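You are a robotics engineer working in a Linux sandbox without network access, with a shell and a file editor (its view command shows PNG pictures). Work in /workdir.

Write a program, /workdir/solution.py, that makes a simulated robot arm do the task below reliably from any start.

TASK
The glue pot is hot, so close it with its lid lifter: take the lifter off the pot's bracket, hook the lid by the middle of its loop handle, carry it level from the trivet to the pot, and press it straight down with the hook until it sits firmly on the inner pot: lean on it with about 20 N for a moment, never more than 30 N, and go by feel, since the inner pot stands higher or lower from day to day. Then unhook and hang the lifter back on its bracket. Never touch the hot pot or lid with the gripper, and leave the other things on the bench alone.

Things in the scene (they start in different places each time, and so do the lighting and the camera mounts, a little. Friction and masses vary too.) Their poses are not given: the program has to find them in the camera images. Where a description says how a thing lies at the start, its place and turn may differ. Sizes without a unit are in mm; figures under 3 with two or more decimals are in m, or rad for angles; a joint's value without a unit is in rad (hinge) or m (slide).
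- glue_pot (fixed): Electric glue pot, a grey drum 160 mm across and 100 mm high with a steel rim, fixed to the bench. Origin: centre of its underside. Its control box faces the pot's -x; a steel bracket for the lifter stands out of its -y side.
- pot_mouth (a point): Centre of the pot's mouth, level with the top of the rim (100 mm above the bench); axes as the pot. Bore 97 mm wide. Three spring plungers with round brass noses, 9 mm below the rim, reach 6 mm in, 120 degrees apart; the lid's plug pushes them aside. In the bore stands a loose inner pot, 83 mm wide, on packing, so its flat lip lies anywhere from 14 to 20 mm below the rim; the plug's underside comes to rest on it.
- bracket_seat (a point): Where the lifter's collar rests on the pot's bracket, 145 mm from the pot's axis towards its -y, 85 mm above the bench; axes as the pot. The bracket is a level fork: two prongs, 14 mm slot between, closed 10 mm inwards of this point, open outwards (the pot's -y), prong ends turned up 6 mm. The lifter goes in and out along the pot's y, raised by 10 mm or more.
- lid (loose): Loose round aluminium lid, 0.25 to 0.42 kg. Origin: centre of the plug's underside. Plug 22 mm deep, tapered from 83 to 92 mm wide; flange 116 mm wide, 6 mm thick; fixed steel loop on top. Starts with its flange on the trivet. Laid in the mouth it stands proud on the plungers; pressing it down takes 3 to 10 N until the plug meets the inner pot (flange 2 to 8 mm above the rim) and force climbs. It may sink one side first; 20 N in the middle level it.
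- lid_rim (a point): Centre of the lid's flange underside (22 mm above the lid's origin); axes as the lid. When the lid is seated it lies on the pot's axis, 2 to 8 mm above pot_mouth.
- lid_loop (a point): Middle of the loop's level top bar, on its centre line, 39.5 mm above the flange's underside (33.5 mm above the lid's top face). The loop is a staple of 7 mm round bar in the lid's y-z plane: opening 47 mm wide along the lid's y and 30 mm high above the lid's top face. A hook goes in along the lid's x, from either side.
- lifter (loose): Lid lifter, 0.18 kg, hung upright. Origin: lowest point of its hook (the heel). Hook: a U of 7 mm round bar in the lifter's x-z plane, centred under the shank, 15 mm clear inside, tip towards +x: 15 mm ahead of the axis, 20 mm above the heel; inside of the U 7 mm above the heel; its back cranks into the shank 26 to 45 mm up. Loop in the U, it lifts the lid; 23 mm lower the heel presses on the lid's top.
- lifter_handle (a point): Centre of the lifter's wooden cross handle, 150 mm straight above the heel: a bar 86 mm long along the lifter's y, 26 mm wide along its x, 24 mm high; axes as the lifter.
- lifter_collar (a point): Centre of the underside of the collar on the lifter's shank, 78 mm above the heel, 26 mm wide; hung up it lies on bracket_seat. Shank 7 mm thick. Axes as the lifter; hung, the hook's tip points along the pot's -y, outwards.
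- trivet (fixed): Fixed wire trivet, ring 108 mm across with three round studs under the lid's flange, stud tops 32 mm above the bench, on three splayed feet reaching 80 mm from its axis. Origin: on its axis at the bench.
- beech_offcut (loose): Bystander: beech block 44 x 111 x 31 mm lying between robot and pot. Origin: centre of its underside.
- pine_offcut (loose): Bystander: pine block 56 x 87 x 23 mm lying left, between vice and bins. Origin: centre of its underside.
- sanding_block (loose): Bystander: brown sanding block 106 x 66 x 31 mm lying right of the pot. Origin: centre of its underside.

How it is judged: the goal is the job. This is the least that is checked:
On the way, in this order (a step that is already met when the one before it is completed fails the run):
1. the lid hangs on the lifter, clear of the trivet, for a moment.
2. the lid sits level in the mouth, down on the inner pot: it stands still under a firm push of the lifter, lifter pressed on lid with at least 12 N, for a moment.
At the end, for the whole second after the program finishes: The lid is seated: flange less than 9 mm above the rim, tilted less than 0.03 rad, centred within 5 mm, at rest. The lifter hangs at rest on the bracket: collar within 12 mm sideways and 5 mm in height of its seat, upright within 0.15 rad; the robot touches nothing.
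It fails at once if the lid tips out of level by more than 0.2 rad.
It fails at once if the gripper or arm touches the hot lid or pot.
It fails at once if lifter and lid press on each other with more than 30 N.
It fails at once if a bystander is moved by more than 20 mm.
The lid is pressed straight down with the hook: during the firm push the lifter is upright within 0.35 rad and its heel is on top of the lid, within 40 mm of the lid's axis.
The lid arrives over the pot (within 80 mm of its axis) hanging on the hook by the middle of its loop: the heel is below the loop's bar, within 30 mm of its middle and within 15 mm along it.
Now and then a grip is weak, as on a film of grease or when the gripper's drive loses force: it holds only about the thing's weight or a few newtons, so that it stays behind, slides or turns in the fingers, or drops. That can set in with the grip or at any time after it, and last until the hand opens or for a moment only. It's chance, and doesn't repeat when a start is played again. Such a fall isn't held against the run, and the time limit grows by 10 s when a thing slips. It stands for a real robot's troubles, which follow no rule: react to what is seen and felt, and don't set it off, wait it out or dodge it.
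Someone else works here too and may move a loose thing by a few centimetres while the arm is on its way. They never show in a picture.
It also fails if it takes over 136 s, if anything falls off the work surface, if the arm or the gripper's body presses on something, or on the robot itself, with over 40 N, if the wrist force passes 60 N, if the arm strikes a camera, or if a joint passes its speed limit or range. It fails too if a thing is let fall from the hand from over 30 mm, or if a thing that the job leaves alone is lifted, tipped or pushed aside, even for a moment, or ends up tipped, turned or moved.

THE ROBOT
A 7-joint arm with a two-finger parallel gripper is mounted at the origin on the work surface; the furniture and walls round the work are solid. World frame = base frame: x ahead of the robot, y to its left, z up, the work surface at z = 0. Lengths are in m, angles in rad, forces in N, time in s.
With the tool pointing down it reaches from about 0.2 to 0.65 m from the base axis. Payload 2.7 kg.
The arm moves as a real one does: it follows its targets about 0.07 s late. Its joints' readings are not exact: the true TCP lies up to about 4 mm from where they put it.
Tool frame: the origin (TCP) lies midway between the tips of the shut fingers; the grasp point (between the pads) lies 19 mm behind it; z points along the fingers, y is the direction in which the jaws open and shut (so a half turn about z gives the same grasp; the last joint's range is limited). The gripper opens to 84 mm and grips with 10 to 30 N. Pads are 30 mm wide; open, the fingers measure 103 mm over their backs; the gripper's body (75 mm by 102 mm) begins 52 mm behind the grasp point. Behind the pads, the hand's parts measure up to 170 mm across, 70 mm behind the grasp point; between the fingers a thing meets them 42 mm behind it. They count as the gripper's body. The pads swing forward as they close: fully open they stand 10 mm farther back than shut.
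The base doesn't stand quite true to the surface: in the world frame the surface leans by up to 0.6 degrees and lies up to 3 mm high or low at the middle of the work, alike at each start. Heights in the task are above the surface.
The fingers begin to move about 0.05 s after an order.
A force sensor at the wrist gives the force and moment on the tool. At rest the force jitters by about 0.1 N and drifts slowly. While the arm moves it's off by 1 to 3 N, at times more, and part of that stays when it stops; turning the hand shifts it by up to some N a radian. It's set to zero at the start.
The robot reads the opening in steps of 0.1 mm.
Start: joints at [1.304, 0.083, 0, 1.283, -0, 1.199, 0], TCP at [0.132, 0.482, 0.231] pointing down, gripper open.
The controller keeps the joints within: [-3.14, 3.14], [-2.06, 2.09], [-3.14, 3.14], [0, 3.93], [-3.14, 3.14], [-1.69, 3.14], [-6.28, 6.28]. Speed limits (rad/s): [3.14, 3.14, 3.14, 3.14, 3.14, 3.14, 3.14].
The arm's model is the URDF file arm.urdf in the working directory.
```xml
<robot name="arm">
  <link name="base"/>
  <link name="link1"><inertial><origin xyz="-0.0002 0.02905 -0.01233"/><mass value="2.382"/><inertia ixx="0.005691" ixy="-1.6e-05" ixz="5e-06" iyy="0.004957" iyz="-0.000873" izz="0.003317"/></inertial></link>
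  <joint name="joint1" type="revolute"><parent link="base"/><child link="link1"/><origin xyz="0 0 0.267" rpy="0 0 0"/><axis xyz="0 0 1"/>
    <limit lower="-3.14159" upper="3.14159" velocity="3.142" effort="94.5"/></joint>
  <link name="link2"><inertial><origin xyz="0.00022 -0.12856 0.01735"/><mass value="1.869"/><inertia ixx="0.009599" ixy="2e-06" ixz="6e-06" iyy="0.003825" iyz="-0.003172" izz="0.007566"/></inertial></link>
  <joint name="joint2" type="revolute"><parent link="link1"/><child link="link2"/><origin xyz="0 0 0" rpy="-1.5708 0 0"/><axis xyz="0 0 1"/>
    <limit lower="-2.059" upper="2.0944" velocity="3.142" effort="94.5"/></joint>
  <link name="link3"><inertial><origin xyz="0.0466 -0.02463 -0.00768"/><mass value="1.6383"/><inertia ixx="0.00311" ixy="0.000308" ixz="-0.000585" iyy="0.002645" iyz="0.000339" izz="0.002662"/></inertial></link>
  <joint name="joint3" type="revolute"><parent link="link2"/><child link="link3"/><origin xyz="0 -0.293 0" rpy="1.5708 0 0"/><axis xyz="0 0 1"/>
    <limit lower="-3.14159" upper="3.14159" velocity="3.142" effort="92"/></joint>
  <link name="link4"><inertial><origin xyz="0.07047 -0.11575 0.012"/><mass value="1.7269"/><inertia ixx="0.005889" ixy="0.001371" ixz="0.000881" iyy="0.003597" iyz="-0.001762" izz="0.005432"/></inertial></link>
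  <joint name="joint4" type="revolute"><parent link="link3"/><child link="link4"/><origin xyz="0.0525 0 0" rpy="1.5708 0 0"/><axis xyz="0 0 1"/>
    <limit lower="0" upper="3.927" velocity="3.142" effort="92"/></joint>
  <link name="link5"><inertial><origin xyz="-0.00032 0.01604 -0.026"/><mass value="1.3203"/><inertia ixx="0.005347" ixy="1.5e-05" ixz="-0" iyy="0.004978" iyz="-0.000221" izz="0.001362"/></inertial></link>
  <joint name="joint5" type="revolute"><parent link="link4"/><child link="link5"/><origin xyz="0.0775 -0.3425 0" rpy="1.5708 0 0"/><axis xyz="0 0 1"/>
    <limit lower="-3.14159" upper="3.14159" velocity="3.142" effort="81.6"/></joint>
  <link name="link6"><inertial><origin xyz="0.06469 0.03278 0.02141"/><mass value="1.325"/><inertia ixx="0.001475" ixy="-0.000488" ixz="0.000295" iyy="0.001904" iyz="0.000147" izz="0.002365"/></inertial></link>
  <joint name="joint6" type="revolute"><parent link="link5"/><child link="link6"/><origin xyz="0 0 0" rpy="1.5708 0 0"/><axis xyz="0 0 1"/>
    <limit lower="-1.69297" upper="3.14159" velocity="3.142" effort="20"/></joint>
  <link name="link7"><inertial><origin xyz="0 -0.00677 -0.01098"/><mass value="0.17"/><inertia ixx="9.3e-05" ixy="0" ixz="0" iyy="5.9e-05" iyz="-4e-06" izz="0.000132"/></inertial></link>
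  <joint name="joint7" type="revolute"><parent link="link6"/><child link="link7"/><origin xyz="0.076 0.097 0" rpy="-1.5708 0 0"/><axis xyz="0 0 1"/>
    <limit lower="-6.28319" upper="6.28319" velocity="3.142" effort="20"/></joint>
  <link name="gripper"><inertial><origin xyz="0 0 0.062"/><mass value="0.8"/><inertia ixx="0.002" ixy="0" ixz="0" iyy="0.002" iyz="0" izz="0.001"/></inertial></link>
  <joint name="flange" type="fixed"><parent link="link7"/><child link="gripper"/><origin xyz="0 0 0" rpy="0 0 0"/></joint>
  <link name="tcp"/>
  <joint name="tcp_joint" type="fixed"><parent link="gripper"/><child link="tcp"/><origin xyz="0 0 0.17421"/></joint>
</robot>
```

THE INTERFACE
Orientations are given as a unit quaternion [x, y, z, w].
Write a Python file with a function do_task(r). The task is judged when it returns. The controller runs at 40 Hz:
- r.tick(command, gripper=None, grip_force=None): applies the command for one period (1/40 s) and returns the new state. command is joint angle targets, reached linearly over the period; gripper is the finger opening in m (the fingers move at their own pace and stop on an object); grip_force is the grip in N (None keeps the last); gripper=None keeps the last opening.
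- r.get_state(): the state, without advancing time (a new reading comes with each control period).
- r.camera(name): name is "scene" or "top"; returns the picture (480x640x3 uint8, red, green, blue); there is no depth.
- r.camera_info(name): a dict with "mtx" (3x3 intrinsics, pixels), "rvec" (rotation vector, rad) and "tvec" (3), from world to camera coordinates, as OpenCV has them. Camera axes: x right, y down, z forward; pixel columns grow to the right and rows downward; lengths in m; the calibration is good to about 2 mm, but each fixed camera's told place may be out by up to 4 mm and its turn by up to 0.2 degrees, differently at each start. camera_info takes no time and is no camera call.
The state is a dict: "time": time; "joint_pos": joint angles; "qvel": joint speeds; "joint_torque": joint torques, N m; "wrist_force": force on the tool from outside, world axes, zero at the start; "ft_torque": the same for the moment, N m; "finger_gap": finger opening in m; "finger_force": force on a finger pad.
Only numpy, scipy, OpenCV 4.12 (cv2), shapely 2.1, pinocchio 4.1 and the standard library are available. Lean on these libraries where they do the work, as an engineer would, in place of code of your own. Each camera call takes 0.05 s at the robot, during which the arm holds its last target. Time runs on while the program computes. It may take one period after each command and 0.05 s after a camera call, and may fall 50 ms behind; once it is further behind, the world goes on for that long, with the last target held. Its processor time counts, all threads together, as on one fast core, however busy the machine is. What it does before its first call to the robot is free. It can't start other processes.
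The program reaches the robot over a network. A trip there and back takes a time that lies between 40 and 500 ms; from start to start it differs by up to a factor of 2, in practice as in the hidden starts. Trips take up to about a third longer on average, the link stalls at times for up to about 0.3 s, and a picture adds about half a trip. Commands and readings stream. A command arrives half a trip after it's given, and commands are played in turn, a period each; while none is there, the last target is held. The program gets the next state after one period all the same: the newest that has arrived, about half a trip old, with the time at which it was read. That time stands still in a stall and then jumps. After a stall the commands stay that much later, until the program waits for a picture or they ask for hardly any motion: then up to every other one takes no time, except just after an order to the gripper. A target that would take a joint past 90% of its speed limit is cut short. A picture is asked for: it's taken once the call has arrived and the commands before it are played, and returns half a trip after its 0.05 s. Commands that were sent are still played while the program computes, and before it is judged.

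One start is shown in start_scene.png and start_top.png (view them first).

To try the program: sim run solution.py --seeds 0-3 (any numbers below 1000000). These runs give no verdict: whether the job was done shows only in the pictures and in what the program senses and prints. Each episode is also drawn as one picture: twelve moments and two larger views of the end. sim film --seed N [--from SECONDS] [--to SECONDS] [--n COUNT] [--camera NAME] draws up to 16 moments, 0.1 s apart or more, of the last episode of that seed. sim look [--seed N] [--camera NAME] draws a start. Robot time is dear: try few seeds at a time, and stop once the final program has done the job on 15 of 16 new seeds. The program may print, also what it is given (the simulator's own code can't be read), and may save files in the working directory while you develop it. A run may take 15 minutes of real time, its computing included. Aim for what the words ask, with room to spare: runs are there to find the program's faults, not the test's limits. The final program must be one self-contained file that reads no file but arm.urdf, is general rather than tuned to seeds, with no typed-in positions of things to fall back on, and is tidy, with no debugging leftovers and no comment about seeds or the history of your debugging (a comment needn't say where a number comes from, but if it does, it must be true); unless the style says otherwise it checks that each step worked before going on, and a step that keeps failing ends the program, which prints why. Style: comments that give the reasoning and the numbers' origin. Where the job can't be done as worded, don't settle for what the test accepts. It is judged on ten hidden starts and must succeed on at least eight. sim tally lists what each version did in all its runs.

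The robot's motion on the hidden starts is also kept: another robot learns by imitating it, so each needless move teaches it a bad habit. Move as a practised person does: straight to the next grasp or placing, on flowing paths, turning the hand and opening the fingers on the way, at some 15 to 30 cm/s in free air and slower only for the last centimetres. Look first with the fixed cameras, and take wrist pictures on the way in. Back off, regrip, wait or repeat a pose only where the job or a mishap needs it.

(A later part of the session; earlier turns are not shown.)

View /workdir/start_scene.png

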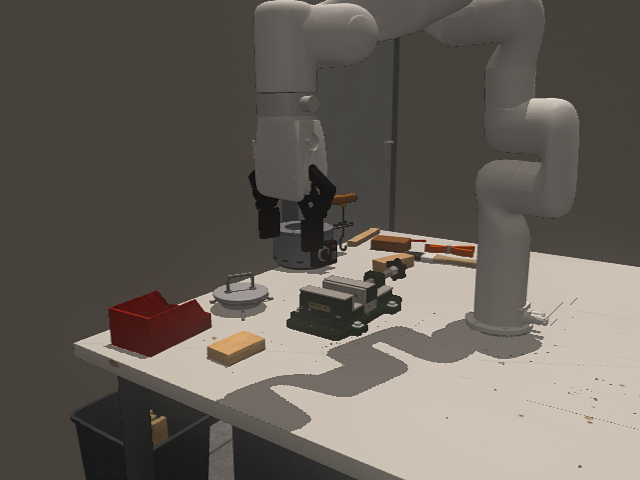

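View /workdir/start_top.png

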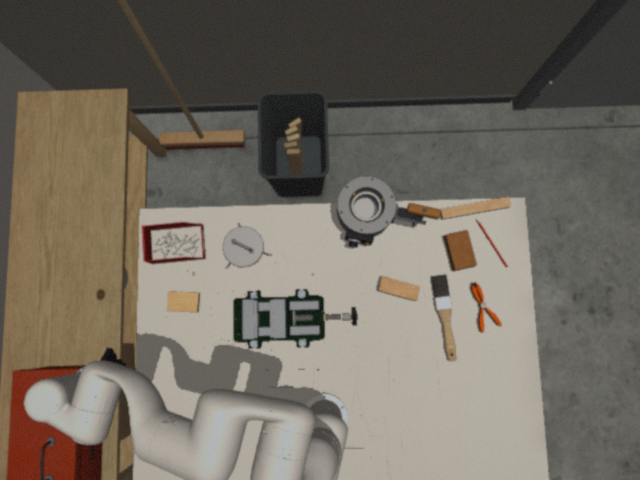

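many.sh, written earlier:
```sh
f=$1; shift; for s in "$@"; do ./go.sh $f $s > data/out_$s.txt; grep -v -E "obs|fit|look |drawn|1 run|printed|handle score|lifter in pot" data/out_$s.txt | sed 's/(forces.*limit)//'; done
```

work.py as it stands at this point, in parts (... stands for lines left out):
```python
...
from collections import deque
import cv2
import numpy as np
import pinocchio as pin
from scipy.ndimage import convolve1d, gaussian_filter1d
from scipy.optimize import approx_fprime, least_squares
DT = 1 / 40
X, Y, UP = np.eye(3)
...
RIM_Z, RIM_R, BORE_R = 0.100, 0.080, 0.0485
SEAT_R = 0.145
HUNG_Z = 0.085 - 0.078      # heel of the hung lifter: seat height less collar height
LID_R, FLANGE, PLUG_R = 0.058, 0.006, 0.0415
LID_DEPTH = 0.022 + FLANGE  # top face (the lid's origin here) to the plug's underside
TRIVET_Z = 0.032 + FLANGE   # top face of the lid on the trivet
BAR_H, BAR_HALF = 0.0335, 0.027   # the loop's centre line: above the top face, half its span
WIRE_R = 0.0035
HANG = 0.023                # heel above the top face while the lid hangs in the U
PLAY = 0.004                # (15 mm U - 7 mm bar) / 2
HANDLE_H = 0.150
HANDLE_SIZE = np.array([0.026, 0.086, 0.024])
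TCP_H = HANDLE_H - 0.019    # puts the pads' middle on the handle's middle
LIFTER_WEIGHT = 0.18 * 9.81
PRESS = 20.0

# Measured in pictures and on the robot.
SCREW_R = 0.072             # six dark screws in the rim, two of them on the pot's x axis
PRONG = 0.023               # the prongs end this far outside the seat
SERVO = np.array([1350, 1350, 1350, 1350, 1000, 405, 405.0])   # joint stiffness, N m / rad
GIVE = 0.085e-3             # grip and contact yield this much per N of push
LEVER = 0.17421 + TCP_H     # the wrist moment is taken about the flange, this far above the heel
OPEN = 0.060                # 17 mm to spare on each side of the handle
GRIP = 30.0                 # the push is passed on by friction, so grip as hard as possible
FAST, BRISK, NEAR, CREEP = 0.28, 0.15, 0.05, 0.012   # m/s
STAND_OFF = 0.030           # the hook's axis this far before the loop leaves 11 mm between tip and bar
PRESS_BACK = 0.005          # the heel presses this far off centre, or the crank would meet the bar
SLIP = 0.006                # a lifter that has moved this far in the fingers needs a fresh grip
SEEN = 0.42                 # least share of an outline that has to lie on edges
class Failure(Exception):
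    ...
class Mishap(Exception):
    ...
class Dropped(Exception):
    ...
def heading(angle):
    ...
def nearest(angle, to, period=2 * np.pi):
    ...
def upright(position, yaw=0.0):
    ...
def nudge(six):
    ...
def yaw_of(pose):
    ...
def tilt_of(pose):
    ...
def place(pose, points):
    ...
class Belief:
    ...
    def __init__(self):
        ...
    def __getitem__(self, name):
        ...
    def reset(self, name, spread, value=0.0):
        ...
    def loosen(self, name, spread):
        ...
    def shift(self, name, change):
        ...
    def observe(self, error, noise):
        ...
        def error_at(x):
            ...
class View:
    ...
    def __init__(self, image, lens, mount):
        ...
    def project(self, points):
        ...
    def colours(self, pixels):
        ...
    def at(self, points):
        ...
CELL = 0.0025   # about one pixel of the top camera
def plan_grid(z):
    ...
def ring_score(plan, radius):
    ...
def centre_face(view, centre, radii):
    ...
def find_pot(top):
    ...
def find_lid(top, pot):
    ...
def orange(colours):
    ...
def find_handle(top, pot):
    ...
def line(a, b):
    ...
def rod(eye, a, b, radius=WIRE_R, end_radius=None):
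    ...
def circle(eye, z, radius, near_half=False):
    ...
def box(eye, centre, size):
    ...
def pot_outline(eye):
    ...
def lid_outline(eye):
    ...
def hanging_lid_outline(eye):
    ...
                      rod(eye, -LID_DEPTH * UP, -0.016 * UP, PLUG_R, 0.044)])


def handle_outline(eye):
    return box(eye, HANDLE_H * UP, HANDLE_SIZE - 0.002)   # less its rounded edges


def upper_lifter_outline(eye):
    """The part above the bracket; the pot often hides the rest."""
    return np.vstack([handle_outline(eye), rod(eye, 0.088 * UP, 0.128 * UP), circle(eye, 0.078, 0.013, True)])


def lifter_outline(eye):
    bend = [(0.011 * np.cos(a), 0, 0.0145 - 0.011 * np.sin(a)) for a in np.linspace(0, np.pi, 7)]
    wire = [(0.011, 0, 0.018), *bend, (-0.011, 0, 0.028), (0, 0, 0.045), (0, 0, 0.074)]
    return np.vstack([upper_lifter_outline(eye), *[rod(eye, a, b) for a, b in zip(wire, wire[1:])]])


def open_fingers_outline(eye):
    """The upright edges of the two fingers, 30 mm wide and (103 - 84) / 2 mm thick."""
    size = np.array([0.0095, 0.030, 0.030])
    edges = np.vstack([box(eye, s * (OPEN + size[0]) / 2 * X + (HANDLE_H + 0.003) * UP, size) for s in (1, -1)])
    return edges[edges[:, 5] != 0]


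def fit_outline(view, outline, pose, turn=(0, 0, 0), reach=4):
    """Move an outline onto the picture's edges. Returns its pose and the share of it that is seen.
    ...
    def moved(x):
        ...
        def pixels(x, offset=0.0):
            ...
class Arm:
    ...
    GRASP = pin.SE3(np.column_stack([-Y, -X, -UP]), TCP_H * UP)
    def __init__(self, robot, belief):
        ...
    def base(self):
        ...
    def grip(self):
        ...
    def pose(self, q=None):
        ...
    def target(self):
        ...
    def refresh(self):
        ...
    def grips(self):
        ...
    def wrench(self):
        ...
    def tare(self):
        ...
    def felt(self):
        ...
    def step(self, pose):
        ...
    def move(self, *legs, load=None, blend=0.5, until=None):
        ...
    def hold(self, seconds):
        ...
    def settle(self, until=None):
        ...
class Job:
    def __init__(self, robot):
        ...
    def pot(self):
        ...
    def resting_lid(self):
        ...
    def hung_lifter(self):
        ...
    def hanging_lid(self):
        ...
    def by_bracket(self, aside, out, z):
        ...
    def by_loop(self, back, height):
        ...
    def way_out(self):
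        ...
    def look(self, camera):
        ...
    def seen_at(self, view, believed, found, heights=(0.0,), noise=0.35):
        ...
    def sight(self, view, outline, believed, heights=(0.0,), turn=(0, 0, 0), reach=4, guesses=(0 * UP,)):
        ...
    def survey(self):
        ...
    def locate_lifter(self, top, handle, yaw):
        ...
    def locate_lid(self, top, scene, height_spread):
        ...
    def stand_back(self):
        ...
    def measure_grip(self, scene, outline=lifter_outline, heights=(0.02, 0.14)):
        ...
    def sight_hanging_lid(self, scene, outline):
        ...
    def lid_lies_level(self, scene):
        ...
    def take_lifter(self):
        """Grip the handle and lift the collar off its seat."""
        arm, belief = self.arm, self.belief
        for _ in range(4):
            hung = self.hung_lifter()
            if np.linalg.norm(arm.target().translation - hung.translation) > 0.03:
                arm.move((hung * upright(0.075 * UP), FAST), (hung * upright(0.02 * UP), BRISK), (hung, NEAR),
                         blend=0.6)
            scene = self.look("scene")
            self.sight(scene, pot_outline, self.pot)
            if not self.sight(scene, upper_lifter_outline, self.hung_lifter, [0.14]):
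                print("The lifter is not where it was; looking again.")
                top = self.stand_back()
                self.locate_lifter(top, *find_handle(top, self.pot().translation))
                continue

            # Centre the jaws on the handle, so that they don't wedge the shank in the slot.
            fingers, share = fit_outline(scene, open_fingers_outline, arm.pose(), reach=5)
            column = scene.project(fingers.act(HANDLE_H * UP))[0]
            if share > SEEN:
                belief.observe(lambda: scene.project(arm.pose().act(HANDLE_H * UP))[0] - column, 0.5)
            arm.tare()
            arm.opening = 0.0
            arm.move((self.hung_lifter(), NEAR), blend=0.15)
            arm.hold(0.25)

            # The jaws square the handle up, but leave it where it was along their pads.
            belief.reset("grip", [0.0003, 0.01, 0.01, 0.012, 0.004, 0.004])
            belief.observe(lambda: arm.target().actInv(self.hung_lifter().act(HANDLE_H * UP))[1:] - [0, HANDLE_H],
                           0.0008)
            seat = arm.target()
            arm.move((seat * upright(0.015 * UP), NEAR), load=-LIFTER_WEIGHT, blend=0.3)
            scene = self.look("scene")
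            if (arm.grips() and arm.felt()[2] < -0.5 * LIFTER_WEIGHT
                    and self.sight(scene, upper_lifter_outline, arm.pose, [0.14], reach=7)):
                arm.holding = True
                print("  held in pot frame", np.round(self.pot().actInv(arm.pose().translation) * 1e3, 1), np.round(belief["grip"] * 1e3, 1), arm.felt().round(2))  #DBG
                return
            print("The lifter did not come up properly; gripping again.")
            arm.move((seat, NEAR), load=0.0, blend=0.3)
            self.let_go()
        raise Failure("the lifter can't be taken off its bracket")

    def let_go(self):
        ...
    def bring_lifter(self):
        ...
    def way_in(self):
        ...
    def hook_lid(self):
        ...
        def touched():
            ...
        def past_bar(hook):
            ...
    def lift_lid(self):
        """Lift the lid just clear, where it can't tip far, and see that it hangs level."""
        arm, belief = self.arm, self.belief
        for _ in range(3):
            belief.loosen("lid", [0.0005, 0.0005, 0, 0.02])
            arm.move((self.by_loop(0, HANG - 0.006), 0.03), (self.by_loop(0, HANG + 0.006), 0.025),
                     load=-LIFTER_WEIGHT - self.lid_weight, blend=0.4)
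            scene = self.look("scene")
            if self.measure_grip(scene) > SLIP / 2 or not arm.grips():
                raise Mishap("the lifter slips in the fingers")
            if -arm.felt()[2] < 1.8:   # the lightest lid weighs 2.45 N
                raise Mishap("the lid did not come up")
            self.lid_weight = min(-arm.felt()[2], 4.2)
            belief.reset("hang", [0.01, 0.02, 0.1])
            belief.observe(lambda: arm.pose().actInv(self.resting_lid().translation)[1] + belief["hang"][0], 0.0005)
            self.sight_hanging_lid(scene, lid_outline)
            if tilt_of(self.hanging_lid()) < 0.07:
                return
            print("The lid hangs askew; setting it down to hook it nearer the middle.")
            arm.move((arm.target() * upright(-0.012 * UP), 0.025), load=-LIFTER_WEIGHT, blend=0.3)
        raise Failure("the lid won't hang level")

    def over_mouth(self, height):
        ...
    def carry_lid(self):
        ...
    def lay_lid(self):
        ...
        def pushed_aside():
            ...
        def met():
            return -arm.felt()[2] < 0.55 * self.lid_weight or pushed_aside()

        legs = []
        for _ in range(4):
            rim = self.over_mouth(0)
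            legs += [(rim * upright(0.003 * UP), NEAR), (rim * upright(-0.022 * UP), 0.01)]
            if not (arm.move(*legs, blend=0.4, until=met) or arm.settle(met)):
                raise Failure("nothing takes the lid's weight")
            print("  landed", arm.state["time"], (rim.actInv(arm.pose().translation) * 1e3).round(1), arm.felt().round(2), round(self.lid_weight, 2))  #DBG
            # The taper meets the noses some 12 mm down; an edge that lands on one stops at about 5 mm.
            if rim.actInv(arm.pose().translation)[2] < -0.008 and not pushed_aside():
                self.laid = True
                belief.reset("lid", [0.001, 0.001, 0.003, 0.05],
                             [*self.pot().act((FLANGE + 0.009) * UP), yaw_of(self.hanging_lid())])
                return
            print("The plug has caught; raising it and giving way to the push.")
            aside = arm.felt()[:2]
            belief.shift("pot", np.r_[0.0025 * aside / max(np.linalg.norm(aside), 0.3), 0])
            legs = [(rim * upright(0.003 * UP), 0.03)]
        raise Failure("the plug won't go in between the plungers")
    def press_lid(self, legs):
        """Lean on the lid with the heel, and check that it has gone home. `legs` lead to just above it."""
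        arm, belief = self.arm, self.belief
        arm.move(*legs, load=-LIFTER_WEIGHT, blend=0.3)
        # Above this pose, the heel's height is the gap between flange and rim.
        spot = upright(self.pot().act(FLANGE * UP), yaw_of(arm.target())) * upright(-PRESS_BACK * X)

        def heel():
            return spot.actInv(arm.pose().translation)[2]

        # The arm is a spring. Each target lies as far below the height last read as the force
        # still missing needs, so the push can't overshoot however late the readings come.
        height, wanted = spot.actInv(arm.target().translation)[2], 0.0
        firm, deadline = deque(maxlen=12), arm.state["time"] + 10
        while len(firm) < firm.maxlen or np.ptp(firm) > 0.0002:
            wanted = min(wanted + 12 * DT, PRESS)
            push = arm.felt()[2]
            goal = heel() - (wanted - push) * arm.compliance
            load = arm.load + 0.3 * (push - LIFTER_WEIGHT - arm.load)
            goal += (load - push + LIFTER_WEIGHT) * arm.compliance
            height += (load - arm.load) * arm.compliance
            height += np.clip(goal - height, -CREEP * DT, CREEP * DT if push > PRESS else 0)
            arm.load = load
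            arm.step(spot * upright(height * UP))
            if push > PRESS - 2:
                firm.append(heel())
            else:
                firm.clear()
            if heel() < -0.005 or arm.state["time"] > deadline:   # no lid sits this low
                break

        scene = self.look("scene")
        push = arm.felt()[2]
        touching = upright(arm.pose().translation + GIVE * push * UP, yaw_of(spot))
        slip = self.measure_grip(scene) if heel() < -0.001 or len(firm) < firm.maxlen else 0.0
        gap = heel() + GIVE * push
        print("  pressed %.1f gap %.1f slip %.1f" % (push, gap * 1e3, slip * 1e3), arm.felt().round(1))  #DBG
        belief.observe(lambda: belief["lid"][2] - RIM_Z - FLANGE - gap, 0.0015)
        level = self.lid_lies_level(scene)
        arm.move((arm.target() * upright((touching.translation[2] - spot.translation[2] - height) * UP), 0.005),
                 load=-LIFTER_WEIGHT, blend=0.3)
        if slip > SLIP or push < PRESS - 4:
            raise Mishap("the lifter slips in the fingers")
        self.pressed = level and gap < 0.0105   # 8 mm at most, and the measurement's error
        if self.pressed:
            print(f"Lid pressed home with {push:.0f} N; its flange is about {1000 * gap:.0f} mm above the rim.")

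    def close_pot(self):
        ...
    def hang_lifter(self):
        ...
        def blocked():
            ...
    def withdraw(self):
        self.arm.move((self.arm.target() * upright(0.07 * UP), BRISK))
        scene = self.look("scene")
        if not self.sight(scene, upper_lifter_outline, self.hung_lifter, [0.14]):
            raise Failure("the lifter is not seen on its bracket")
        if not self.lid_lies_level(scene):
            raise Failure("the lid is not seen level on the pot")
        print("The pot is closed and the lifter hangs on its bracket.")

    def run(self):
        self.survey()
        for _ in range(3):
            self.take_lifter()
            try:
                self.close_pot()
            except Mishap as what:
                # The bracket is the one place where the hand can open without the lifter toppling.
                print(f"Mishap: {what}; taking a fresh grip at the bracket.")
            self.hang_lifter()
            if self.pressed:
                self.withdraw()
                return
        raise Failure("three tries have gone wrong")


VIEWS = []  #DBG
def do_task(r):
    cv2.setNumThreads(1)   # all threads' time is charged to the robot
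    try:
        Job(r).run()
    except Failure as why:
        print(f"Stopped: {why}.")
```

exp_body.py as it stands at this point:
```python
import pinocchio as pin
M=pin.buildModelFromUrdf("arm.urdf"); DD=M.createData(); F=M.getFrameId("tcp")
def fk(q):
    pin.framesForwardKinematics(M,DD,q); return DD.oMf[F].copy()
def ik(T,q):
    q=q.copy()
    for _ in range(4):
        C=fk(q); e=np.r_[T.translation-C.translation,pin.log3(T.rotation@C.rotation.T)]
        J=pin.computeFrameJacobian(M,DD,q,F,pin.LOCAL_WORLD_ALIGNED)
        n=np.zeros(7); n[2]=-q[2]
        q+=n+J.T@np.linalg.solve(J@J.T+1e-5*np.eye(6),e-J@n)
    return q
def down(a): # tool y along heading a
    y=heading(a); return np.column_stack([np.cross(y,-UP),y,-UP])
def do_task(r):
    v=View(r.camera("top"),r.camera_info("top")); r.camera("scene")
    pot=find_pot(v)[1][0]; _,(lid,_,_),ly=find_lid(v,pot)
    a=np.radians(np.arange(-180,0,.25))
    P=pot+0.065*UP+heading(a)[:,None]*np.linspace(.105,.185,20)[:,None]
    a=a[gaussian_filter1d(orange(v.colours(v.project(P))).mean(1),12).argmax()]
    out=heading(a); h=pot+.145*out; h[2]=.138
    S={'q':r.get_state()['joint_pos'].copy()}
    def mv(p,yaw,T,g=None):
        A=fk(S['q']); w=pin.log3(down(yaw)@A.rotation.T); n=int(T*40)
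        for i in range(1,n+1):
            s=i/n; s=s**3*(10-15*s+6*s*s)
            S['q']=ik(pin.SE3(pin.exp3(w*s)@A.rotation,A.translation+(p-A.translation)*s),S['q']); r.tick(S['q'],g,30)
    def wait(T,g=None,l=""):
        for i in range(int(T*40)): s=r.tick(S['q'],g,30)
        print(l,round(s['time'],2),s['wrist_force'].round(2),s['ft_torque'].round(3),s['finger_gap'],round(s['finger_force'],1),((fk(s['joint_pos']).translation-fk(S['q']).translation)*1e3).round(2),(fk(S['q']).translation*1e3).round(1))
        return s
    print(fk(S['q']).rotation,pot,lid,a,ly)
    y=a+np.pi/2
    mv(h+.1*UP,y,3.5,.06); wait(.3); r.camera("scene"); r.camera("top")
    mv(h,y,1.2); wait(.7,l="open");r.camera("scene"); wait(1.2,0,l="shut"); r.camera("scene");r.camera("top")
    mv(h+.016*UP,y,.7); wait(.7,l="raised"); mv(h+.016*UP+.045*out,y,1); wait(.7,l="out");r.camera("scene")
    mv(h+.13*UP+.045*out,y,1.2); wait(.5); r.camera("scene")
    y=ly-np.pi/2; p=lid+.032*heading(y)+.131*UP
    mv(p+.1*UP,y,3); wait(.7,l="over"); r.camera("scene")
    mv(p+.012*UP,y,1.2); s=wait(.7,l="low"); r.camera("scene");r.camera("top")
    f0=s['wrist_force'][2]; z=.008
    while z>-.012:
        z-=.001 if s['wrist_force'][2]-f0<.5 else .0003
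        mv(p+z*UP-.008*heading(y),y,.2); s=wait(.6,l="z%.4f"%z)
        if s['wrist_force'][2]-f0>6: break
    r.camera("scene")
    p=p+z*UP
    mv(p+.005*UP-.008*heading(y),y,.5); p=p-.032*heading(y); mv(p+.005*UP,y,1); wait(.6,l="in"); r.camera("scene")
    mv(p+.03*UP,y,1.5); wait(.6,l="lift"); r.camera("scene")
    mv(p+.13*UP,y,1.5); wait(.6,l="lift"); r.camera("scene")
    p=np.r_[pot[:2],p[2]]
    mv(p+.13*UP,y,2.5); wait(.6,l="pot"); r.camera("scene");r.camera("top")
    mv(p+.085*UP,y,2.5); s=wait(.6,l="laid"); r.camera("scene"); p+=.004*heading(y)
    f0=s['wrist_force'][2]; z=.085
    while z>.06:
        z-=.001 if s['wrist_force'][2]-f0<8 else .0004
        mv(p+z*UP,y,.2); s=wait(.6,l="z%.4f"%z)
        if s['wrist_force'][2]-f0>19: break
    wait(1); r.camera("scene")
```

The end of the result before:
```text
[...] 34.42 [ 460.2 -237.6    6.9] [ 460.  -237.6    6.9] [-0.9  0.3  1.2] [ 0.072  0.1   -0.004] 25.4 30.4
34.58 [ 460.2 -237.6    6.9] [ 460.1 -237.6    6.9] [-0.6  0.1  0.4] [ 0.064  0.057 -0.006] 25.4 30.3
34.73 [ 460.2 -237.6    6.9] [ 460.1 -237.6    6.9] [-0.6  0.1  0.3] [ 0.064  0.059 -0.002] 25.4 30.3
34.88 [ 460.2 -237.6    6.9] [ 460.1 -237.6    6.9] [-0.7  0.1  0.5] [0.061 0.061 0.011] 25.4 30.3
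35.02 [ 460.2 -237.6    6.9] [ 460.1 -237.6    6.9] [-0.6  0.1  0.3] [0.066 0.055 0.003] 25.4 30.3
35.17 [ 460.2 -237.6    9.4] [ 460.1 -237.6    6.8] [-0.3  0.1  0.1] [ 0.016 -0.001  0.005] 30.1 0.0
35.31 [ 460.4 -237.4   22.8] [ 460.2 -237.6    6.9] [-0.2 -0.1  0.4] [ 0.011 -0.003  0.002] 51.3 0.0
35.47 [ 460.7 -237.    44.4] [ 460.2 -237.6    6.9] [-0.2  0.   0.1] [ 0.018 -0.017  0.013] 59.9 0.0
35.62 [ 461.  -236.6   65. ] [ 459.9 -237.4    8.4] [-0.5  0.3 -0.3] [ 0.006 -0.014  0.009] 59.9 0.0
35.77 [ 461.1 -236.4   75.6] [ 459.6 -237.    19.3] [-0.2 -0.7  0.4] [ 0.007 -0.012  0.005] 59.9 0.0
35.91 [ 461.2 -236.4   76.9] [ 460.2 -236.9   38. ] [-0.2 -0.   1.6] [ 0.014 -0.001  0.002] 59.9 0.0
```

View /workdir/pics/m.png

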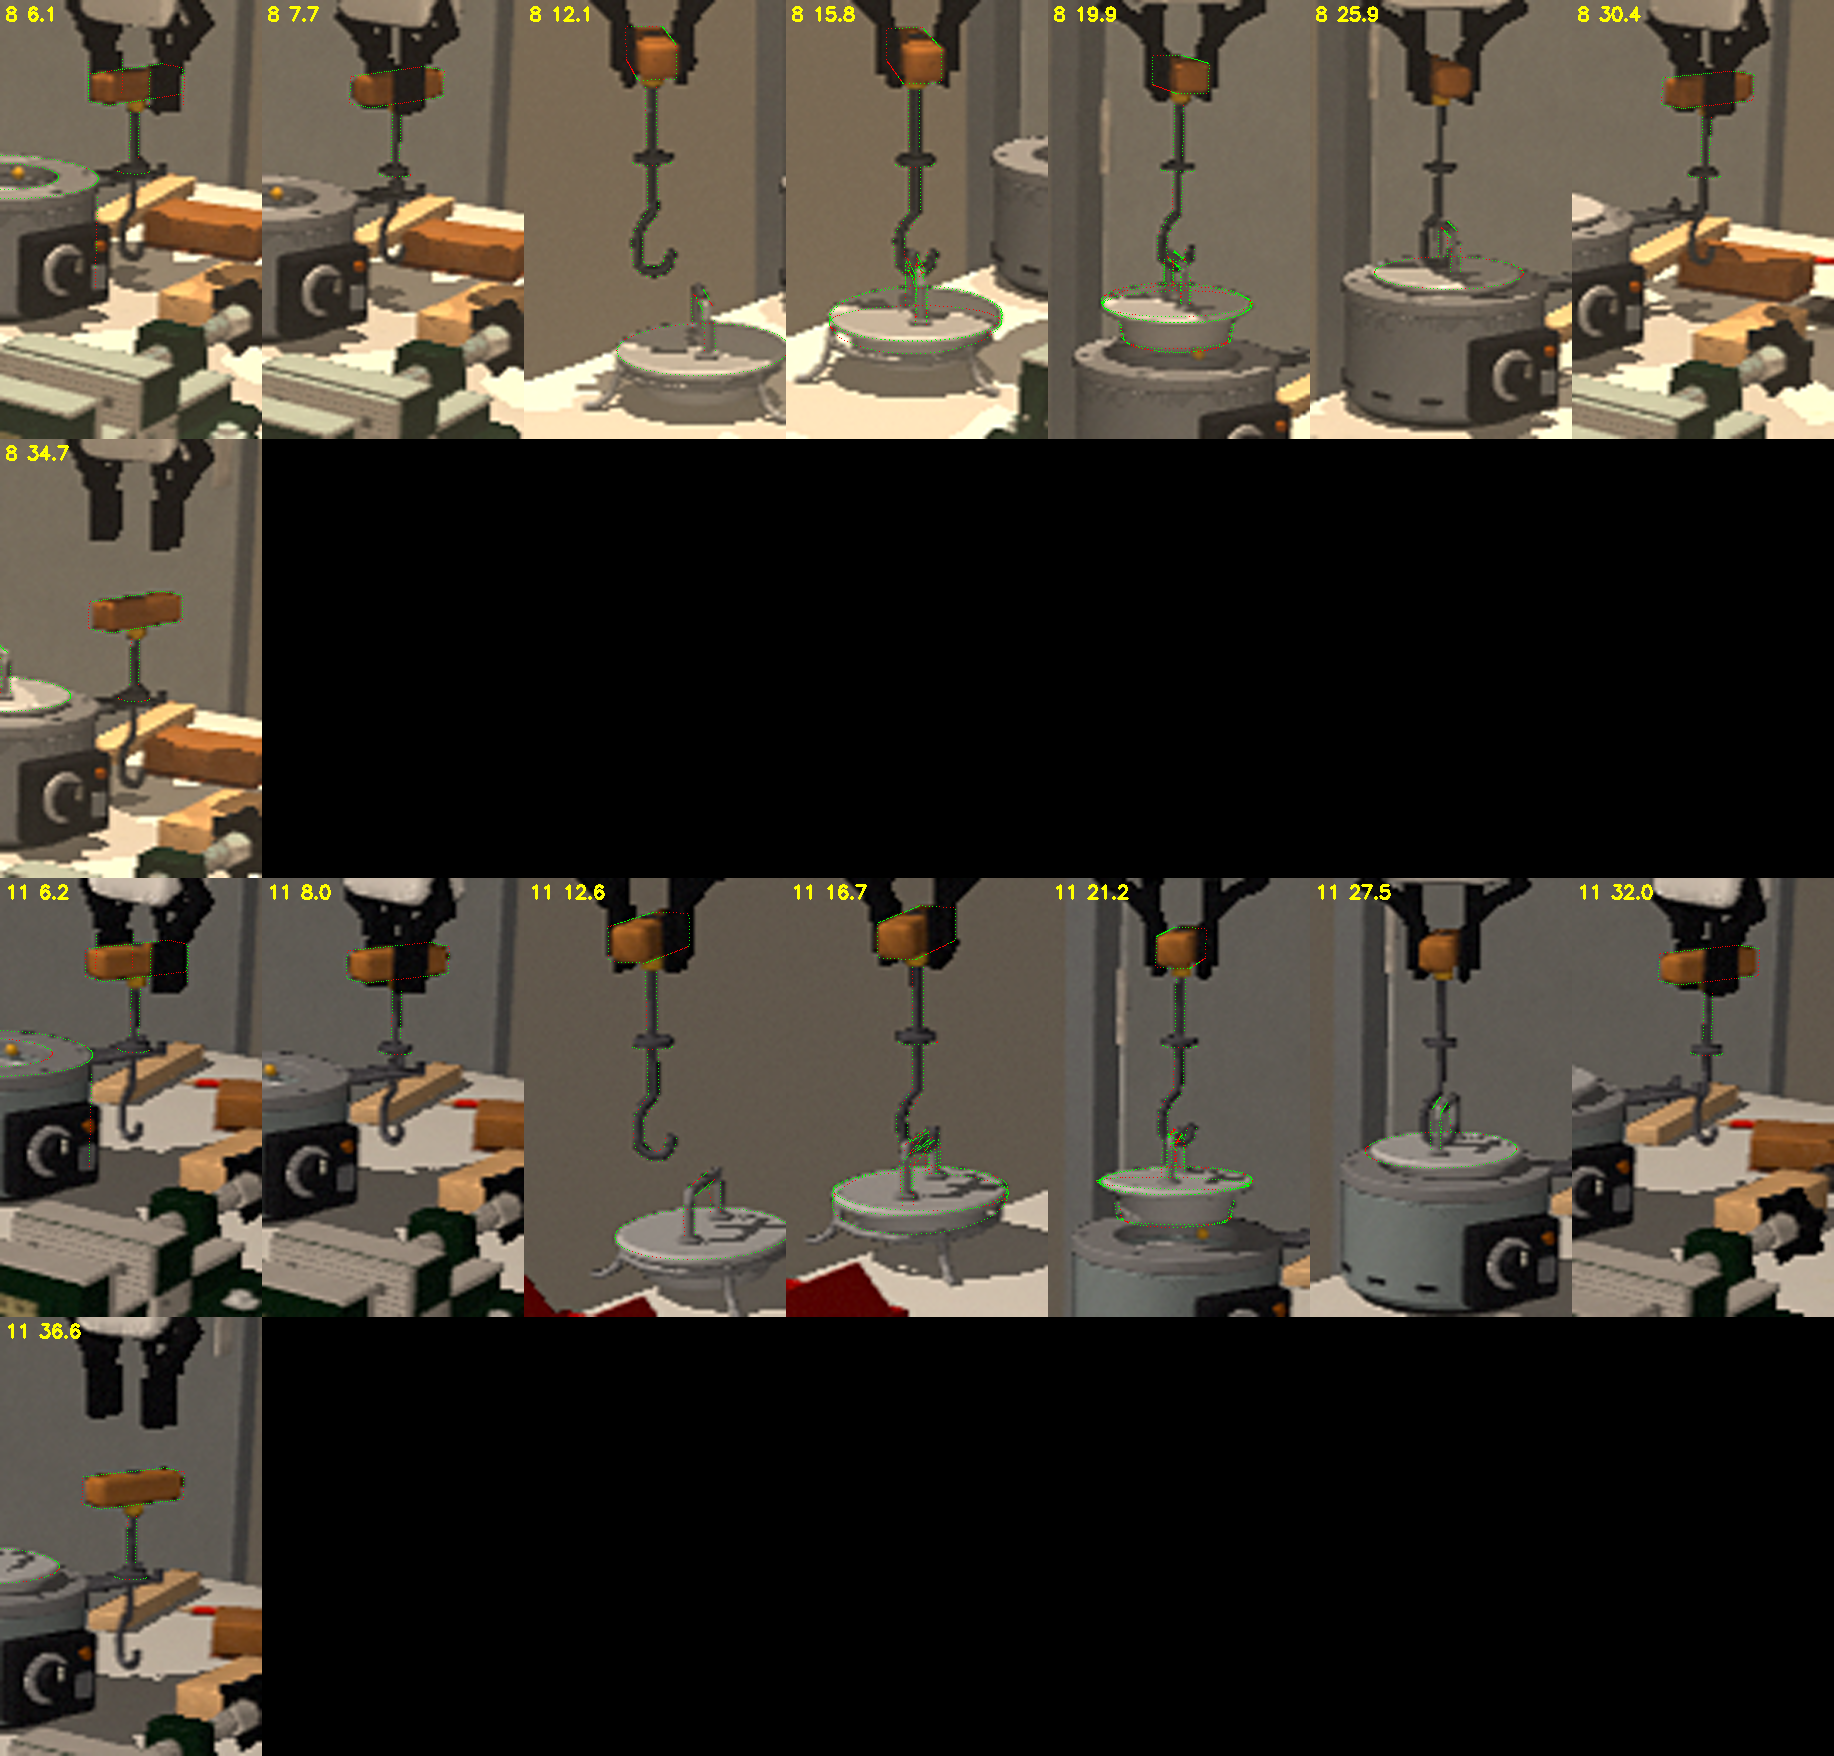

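```bash
cd /workdir; cat > ed.py <<'E'
s=open('work.py').read()
def rep(a,b,n=1):
    global s
    assert s.count(a)==n,(a,s.count(a))
    s=s.replace(a,b)
def between(a,b,new):
    global s
    i=s.index(a); j=s.index(b,i); s=s[:i]+new+s[j:]
def save(): open('work.py','w').write(s)
E
python3 - <<'E'
from ed import *
between("def upper_lifter_outline","def lifter_outline",'''def upper_lifter_outline(eye, gap=HANDLE_SIZE[0]):
    """The part above the bracket (the pot often hides the rest), between fingers `gap` apart."""
    handle = handle_outline(eye)
    # Leave out what lies behind the nearer finger, or it would be drawn to that finger's edges.
    faces = np.copysign([gap / 2, gap / 2 + FINGER[0]], eye[0])
    crossing = handle[:, 1:2] + (faces - handle[:, :1]) * eye[1] / eye[0]
    free = (crossing.min(1) > 0.6 * FINGER[1]) | (crossing.max(1) < -0.6 * FINGER[1])
    return np.vstack([handle[free], rod(eye, 0.088 * UP, 0.128 * UP), circle(eye, 0.0785, 0.013, True)])


def released_lifter_outline(eye):
    return upper_lifter_outline(eye, OPEN)


''')
between("def open_fingers_outline","    return edges[",'''def open_fingers_outline(eye):
    """The upright edges of the two fingers."""
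    edges = np.vstack([box(eye, s * (OPEN + FINGER[0]) / 2 * X + (HANDLE_H + 0.003) * UP, FINGER) for s in (1, -1)])
''')
rep("LIFTER_WEIGHT = 0.18","FINGER = np.array([0.0095, 0.030, 0.030])   # a fingertip: (103 - 84) / 2 mm thick, 30 mm wide\nLIFTER_WEIGHT = 0.18")
rep("upper_lifter_outline, self.hung_lifter","released_lifter_outline, self.hung_lifter",2)
between("        # The arm is a spring.","            if push > PRESS - 2:",'''        # The arm is a spring. Each command lies as far below the height last read as the wanted
        # force needs, so the push can't overshoot however late the readings come.
        command, wanted = spot.actInv(arm.target().translation)[2] - arm.load * arm.compliance, 6.0
        firm, deadline = deque(maxlen=12), arm.state["time"] + 10
        while len(firm) < firm.maxlen or np.ptp(firm) > 0.0002:   # until it stands still under the full push
            push = arm.felt()[2]
            wanted = min(wanted + 10 * DT, PRESS)
            if push < PRESS:
                command -= np.clip(command - heel() + (wanted - LIFTER_WEIGHT) * arm.compliance, 0, CREEP * DT)
            # Knowing the load, the arm also makes up for its sideways give, which keeps the push straight.
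            coming = (heel() - command) / arm.compliance if push > 2 else -LIFTER_WEIGHT
            arm.load += 0.12 * (coming - arm.load)
            arm.step(spot * upright((command + arm.load * arm.compliance) * UP))
''')
rep('''        touching = upright(arm.pose().translation + GIVE * push * UP, yaw_of(spot))
''','')
rep('''        arm.move((arm.target() * upright((touching.translation[2] - spot.translation[2] - height) * UP), 0.005),
                 load=-LIFTER_WEIGHT, blend=0.3)''','''        arm.move((upright(GIVE * push * UP) * arm.pose(), 0.005), load=-LIFTER_WEIGHT, blend=0.3)''')
save()
E
cat > inj.py <<'E'
import sys
base=open('work.py').read()
T={
'lay':'''
_l=Job.over_mouth
def _o(self,h):
    if h==0 and not hasattr(self,'_d'):
        self._d=1; self.belief.shift("pot",-0.0045*self.pot().rotation[:,0])
    return _l(self,h)
Job.over_mouth=_o
''',
'hookbr':'''
_h=Job.hook_lid
def _k(self):
    self.belief.loosen("grip",[0,.003,0,0,0,0]); self.belief.shift("grip",[0,.005,0,0,0,0]); _h(self)
Job.hook_lid=_k
_g=Job.hang_lifter
def _k2(self):
    self.belief.shift("pot",[0,0,.042]); _g(self)
Job.hang_lifter=_k2
''',
'pslip':'''
_p=Job.press_lid
def _k(self,legs):
    if not hasattr(self,'_d'):
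        self._d=1; t=self.robot.tick
        def tick(q,g,f):
            if g>0.03: self.robot.tick=t
            return t(q,g,10)
        self.robot.tick=tick
    _p(self,legs)
Job.press_lid=_k
'''}
open('inj_run.py','w').write(base+T[sys.argv[1]])
E
python3 inj.py lay; bash many.sh inj_run.py 12; python3 inj.py hookbr; bash many.sh inj_run.py 15; python3 inj.py pslip; bash many.sh inj_run.py 14
```

```text
seed 12: ran (22.4 s, 0.26 s of it while the program computed)
  peaks : {'wrist_N': 6.11, 'joint_speed': 0.25}
      held in pot frame [  -2.4 -145.3  -77.8] [ 0.   2.1 -0.4  0.4 -0.  -0. ] [ 0.26 -0.1  -1.61]
      touch 13.4 [ 0.56 -0.17 -0.18] 1.3
      hang [ 0.5 -1.8  6. ]
      hang [ 0.7  3.1 29.6]
      landed 20.7833 [-0.8 -0.  -6.2] [ 0.92 -0.12 -2.48] 3.99
    The plug has caught; raising it and giving way to the push.
      landed 20.8 [ 1.7  0.1 -6.4] [ 0.95 -0.2  -2.39] 3.99
    The plug has caught; raising it and giving way to the push.
      landed 20.8333 [ 4.1  0.  -6.6] [ 0.98 -0.17 -2.35] 3.99
    The plug has caught; raising it and giving way to the push.
      landed 20.8583 [ 6.6  0.1 -6.9] [ 0.97 -0.15 -2.34] 3.99
    The plug has caught; raising it and giving way to the push.
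    Stopped: the plug won't go in between the plungers.
seed 15: ran (39.15 s, 0.28 s of it while the program computed)
  peaks : {'wrist_N': 17.95, 'joint_speed': 0.24}
      held in pot frame [  -3.5 -144.9  -77.8] [ 0.   2.4 -0.4  0.5 -0.1 -0. ] [ 0.7  -0.21 -1.75]
      touch 13.9083 [ 0.38  0.15 -0.36] 0.3
      hang [-2.5 -6.7 47.1]
      hang [-4.3 -0.2 54.5]
      landed 22.325 [ -0.3   0.2 -11.2] [ 0.02  0.21 -1.93] 3.95
      pressed 19.3 gap 4.7 slip 0.0 [ 0.3 -0.3 19.3]
      level? 0.015 [-0.5  0.8  4.1]
    Lid pressed home with 19 N; its flange is about 5 mm above the rim.
    The shank has met the bracket; backing out and giving way to the push.
      hung [-0.24  0.14  2.65]
    {'base': [2.0, 5.8, -3.3], 'joints': [2.1, -0.6, 2.0, -1.7, 3.4, -1.0, -0.1], 'grip': [-0.0, 6.5, -0.6, -2.6, 7.2, 0.1]}
      level? 0.016 [3.4 0.4 3.7]
    The pot is closed and the lifter hangs on its bracket.
seed 14: ran (35.49 s, 0.23 s of it while the program computed)
  peaks : {'wrist_N': 19.15, 'joint_speed': 0.44}
      held in pot frame [  -2.  -144.3  -78.2] [ 0.   1.8 -0.7  0.1 -0.1 -0. ] [-0.04  0.05 -1.54]
      touch 13.8667 [ 0.42 -0.29 -0.05] -0.5
      hang [  0.2  -4.  -41.8]
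      hang [ -0.5   2.6 -31.2]
      landed 22.2333 [ -0.2  -0.2 -12.1] [-0.13  0.16 -1.06] 2.39
      pressed 20.9 gap 3.9 slip 0.0 [-1.4  0.2 20.9]
      level? 0.03 [-1.1 -0.3  3.5]
    Lid pressed home with 21 N; its flange is about 4 mm above the rim.
      hung [-0.52  0.15  2.82]
    {'base': [1.1, 5.3, 0.2], 'joints': [3.5, 1.4, 3.0, -1.1, 1.1, 0.9, 0.0], 'grip': [-0.1, 7.9, 1.9, -5.6, 1.2, -0.1]}
      level? 0.029 [-1.2 -0.4  3. ]
    The pot is closed and the lifter hangs on its bracket.
```

```bash
cd /workdir; python3 - <<'E'
from ed import *
rep('''        legs = []
        for _ in range(4):
            rim = self.over_mouth(0)
            legs += [''','''        for _ in range(4):
            rim = self.over_mouth(0)
            legs = [''')
rep('''            legs = [(rim * upright(0.003 * UP), 0.03)]
''','''            arm.move((rim * upright(0.003 * UP), 0.03), blend=0.2)
            arm.settle()
''')
rep("self.hanging_lid()) < 0.07","self.hanging_lid()) < 0.055")
rep('''                arm.holding = True
''','''                arm.holding = True
                rub = arm.felt() @ self.pot().rotation[:, 0]
                if abs(rub) > 0.3:   # the 7 mm shank lies against one side of the 14 mm slot
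                    belief.observe(lambda: self.pot().actInv(arm.pose().act(0.06 * UP))[0] + np.copysign(0.0035, rub),
                                   0.001)
''')
between("    def run(self):","VIEWS = []",'''    def attempt(self):
        self.take_lifter()
        try:
            self.close_pot()
        except Mishap as what:
            # The bracket is the one place where the hand can open without the lifter toppling.
            print(f"Mishap: {what}; taking a fresh grip at the bracket.")
        self.hang_lifter()

    def run(self):
        self.survey()
        for _ in range(3):
            try:
                self.attempt()
            except Dropped:
                print("The lifter has fallen from the fingers.")
                self.let_go()
                top = self.stand_back()
                self.look("scene")  #DBG
                self.locate_lifter(top, *find_handle(top, self.pot().translation))
            if self.pressed:
                self.withdraw()
                return
        raise Failure("three tries have gone wrong")


''')
save()
E
python3 - <<'E'
s=open('/workdir/inj.py').read()
s=s.replace("open('inj_run.py'",'''def weak(method,skip,n,gap):
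    return f"""
_p=Job.{method}
def _k(self,*a):
    if not hasattr(self,'_d'):
        self._d=0; t=self.robot.tick
        def tick(q,g,f):
            if g>0.03:
                if self._d: self._d=10**9
            else:
                self._d+=1
                if {skip}<self._d<={skip}+{n}: g={gap}
            return t(q,g,f)
        self.robot.tick=tick
    _p(self,*a)
Job.{method}=_k
"""
if len(sys.argv)>2: T[sys.argv[1]]=weak(*sys.argv[1:])
open('inj_run.py\'''')
open('/workdir/inj.py','w').write(s)
E
python3 inj.py lay; bash many.sh inj_run.py 12; python3 inj.py take_lifter 0 9999 0.028; bash many.sh inj_run.py 16; python3 inj.py press_lid 72 9999 0.0259; bash many.sh inj_run.py 17
```

```text
seed 12: ran (36.31 s, 0.23 s of it while the program computed)
  peaks : {'wrist_N': 19.49, 'joint_speed': 0.25}
      held in pot frame [  -3.1 -144.9  -77.2] [ 0.   2.7 -0.2  0.2 -0.5 -0. ] [ 1.9  -0.51 -1.35]
      touch 13.0917 [ 0.36 -0.03 -0.01] -1.1
      hang [-1.1 -2.8  4.3]
      hang [-0.9  5.9  9.3]
      landed 20.25 [-0.8 -0.  -4.3] [ 0.85 -0.1  -2.21] 4.02
    The plug has caught; raising it and giving way to the push.
      landed 23.25 [ -0.3   0.  -10.9] [-0.2   0.16 -1.96] 4.02
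      pressed 20.6 gap 4.5 slip 0.0 [-1.4 -0.4 20.6]
      level? 0.015 [-0.2  1.   4.1]
    Lid pressed home with 21 N; its flange is about 5 mm above the rim.
      hung [-0.58  0.12  5.3 ]
    {'base': [0.3, 4.5, -1.5], 'joints': [0.9, -0.2, 1.4, -0.9, 2.8, -0.3, 0.0], 'grip': [0.1, 2.6, -3.7, -35.0, 0.5, 0.0]}
      level? 0.02 [-0.1  0.9  3.9]
    The pot is closed and the lifter hangs on its bracket.
seed 16: ran (38.86 s, 0.32 s of it while the program computed)
  peaks : {'wrist_N': 18.62, 'joint_speed': 0.27}
    The lifter did not come up properly; gripping again.
      held in pot frame [  -1.  -145.8  -77.8] [-0.  -0.   0.2  0.1  0.  -0. ] [ 0.04  0.01 -2.02]
      touch 16.7083 [0.25 0.27 0.08] -0.6
      hang [ -0.3   3.  -13.1]
      hang [ -1.1   3.1 -11.1]
      landed 24.875 [ -0.1   0.3 -11.9] [ 0.09 -0.17 -1.45] 2.8
      pressed 20.6 gap 4.3 slip 0.0 [-0.5  0.5 20.6]
      level? 0.014 [-1.  -0.2  3.7]
    Lid pressed home with 21 N; its flange is about 4 mm above the rim.
      hung [-0.16  0.1   1.66]
    {'base': [1.9, 5.9, -4.0], 'joints': [0.8, 0.0, 1.1, -0.6, 2.4, -0.4, 0.0], 'grip': [-0.0, 1.5, 0.1, 1.5, 3.0, -0.0]}
      level? 0.018 [-1.2 -0.1  3.5]
    The pot is closed and the lifter hangs on its bracket.
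seed 17: ran (58.13 s, 0.47 s of it while the program computed)
  peaks : {'wrist_N': 17.04, 'joint_speed': 0.43}
      held in pot frame [  -2.7 -144.8  -77.8] [ 0.   1.5 -0.   0.3 -0.  -0. ] [-0.01  0.1  -1.86]
      touch 14.5083 [ 0.5  -0.21 -0.05] -1.2
      hang [-0.4  0.7 10.9]
      hang [-0.2  8.   5.1]
      landed 23.0333 [ -0.4  -0.1 -10.5] [ 0.03 -0.01 -1.97] 3.95
      regauged [  0.    5.4   4.6 -42.8  -0.4   0. ]
      pressed 17.4 gap 6.7 slip 11.0 [ 0.7 -0.4 17.4]
      level? 0.011 [-0.2  0.8  5.7]
    Mishap: the lifter slips in the fingers; taking a fresh grip at the bracket.
      hung [-0.36  0.08  4.53]
    {'base': [1.8, 2.5, -3.3], 'joints': [2.2, -0.8, 2.5, -0.4, 2.4, -0.1, 0.0], 'grip': [-0.0, 5.2, 4.6, -41.9, 0.1, 0.0]}
      held in pot frame [   0.4 -146.   -77.6] [-0.  -0.6  0.4 -0.1  0.  -0. ] [-0.01  0.   -1.96]
      pressed 18.4 gap 5.4 slip 0.0 [ 2.2 -0.9 18.4]
      level? 0.009 [-0.4  1.   4.8]
    Lid pressed home with 18 N; its flange is about 5 mm above the rim.
      hung [-0.38  0.18  3.51]
    {'base': [1.9, 4.0, -3.0], 'joints': [2.0, -0.5, 2.2, -0.4, 2.7, -0.5, -0.0], 'grip': [0.0, -1.8, 0.7, -4.6, 0.1, 0.0]}
      level? 0.01 [-0.3  0.9  4.6]
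    The pot is closed and the lifter hangs on its bracket.
```

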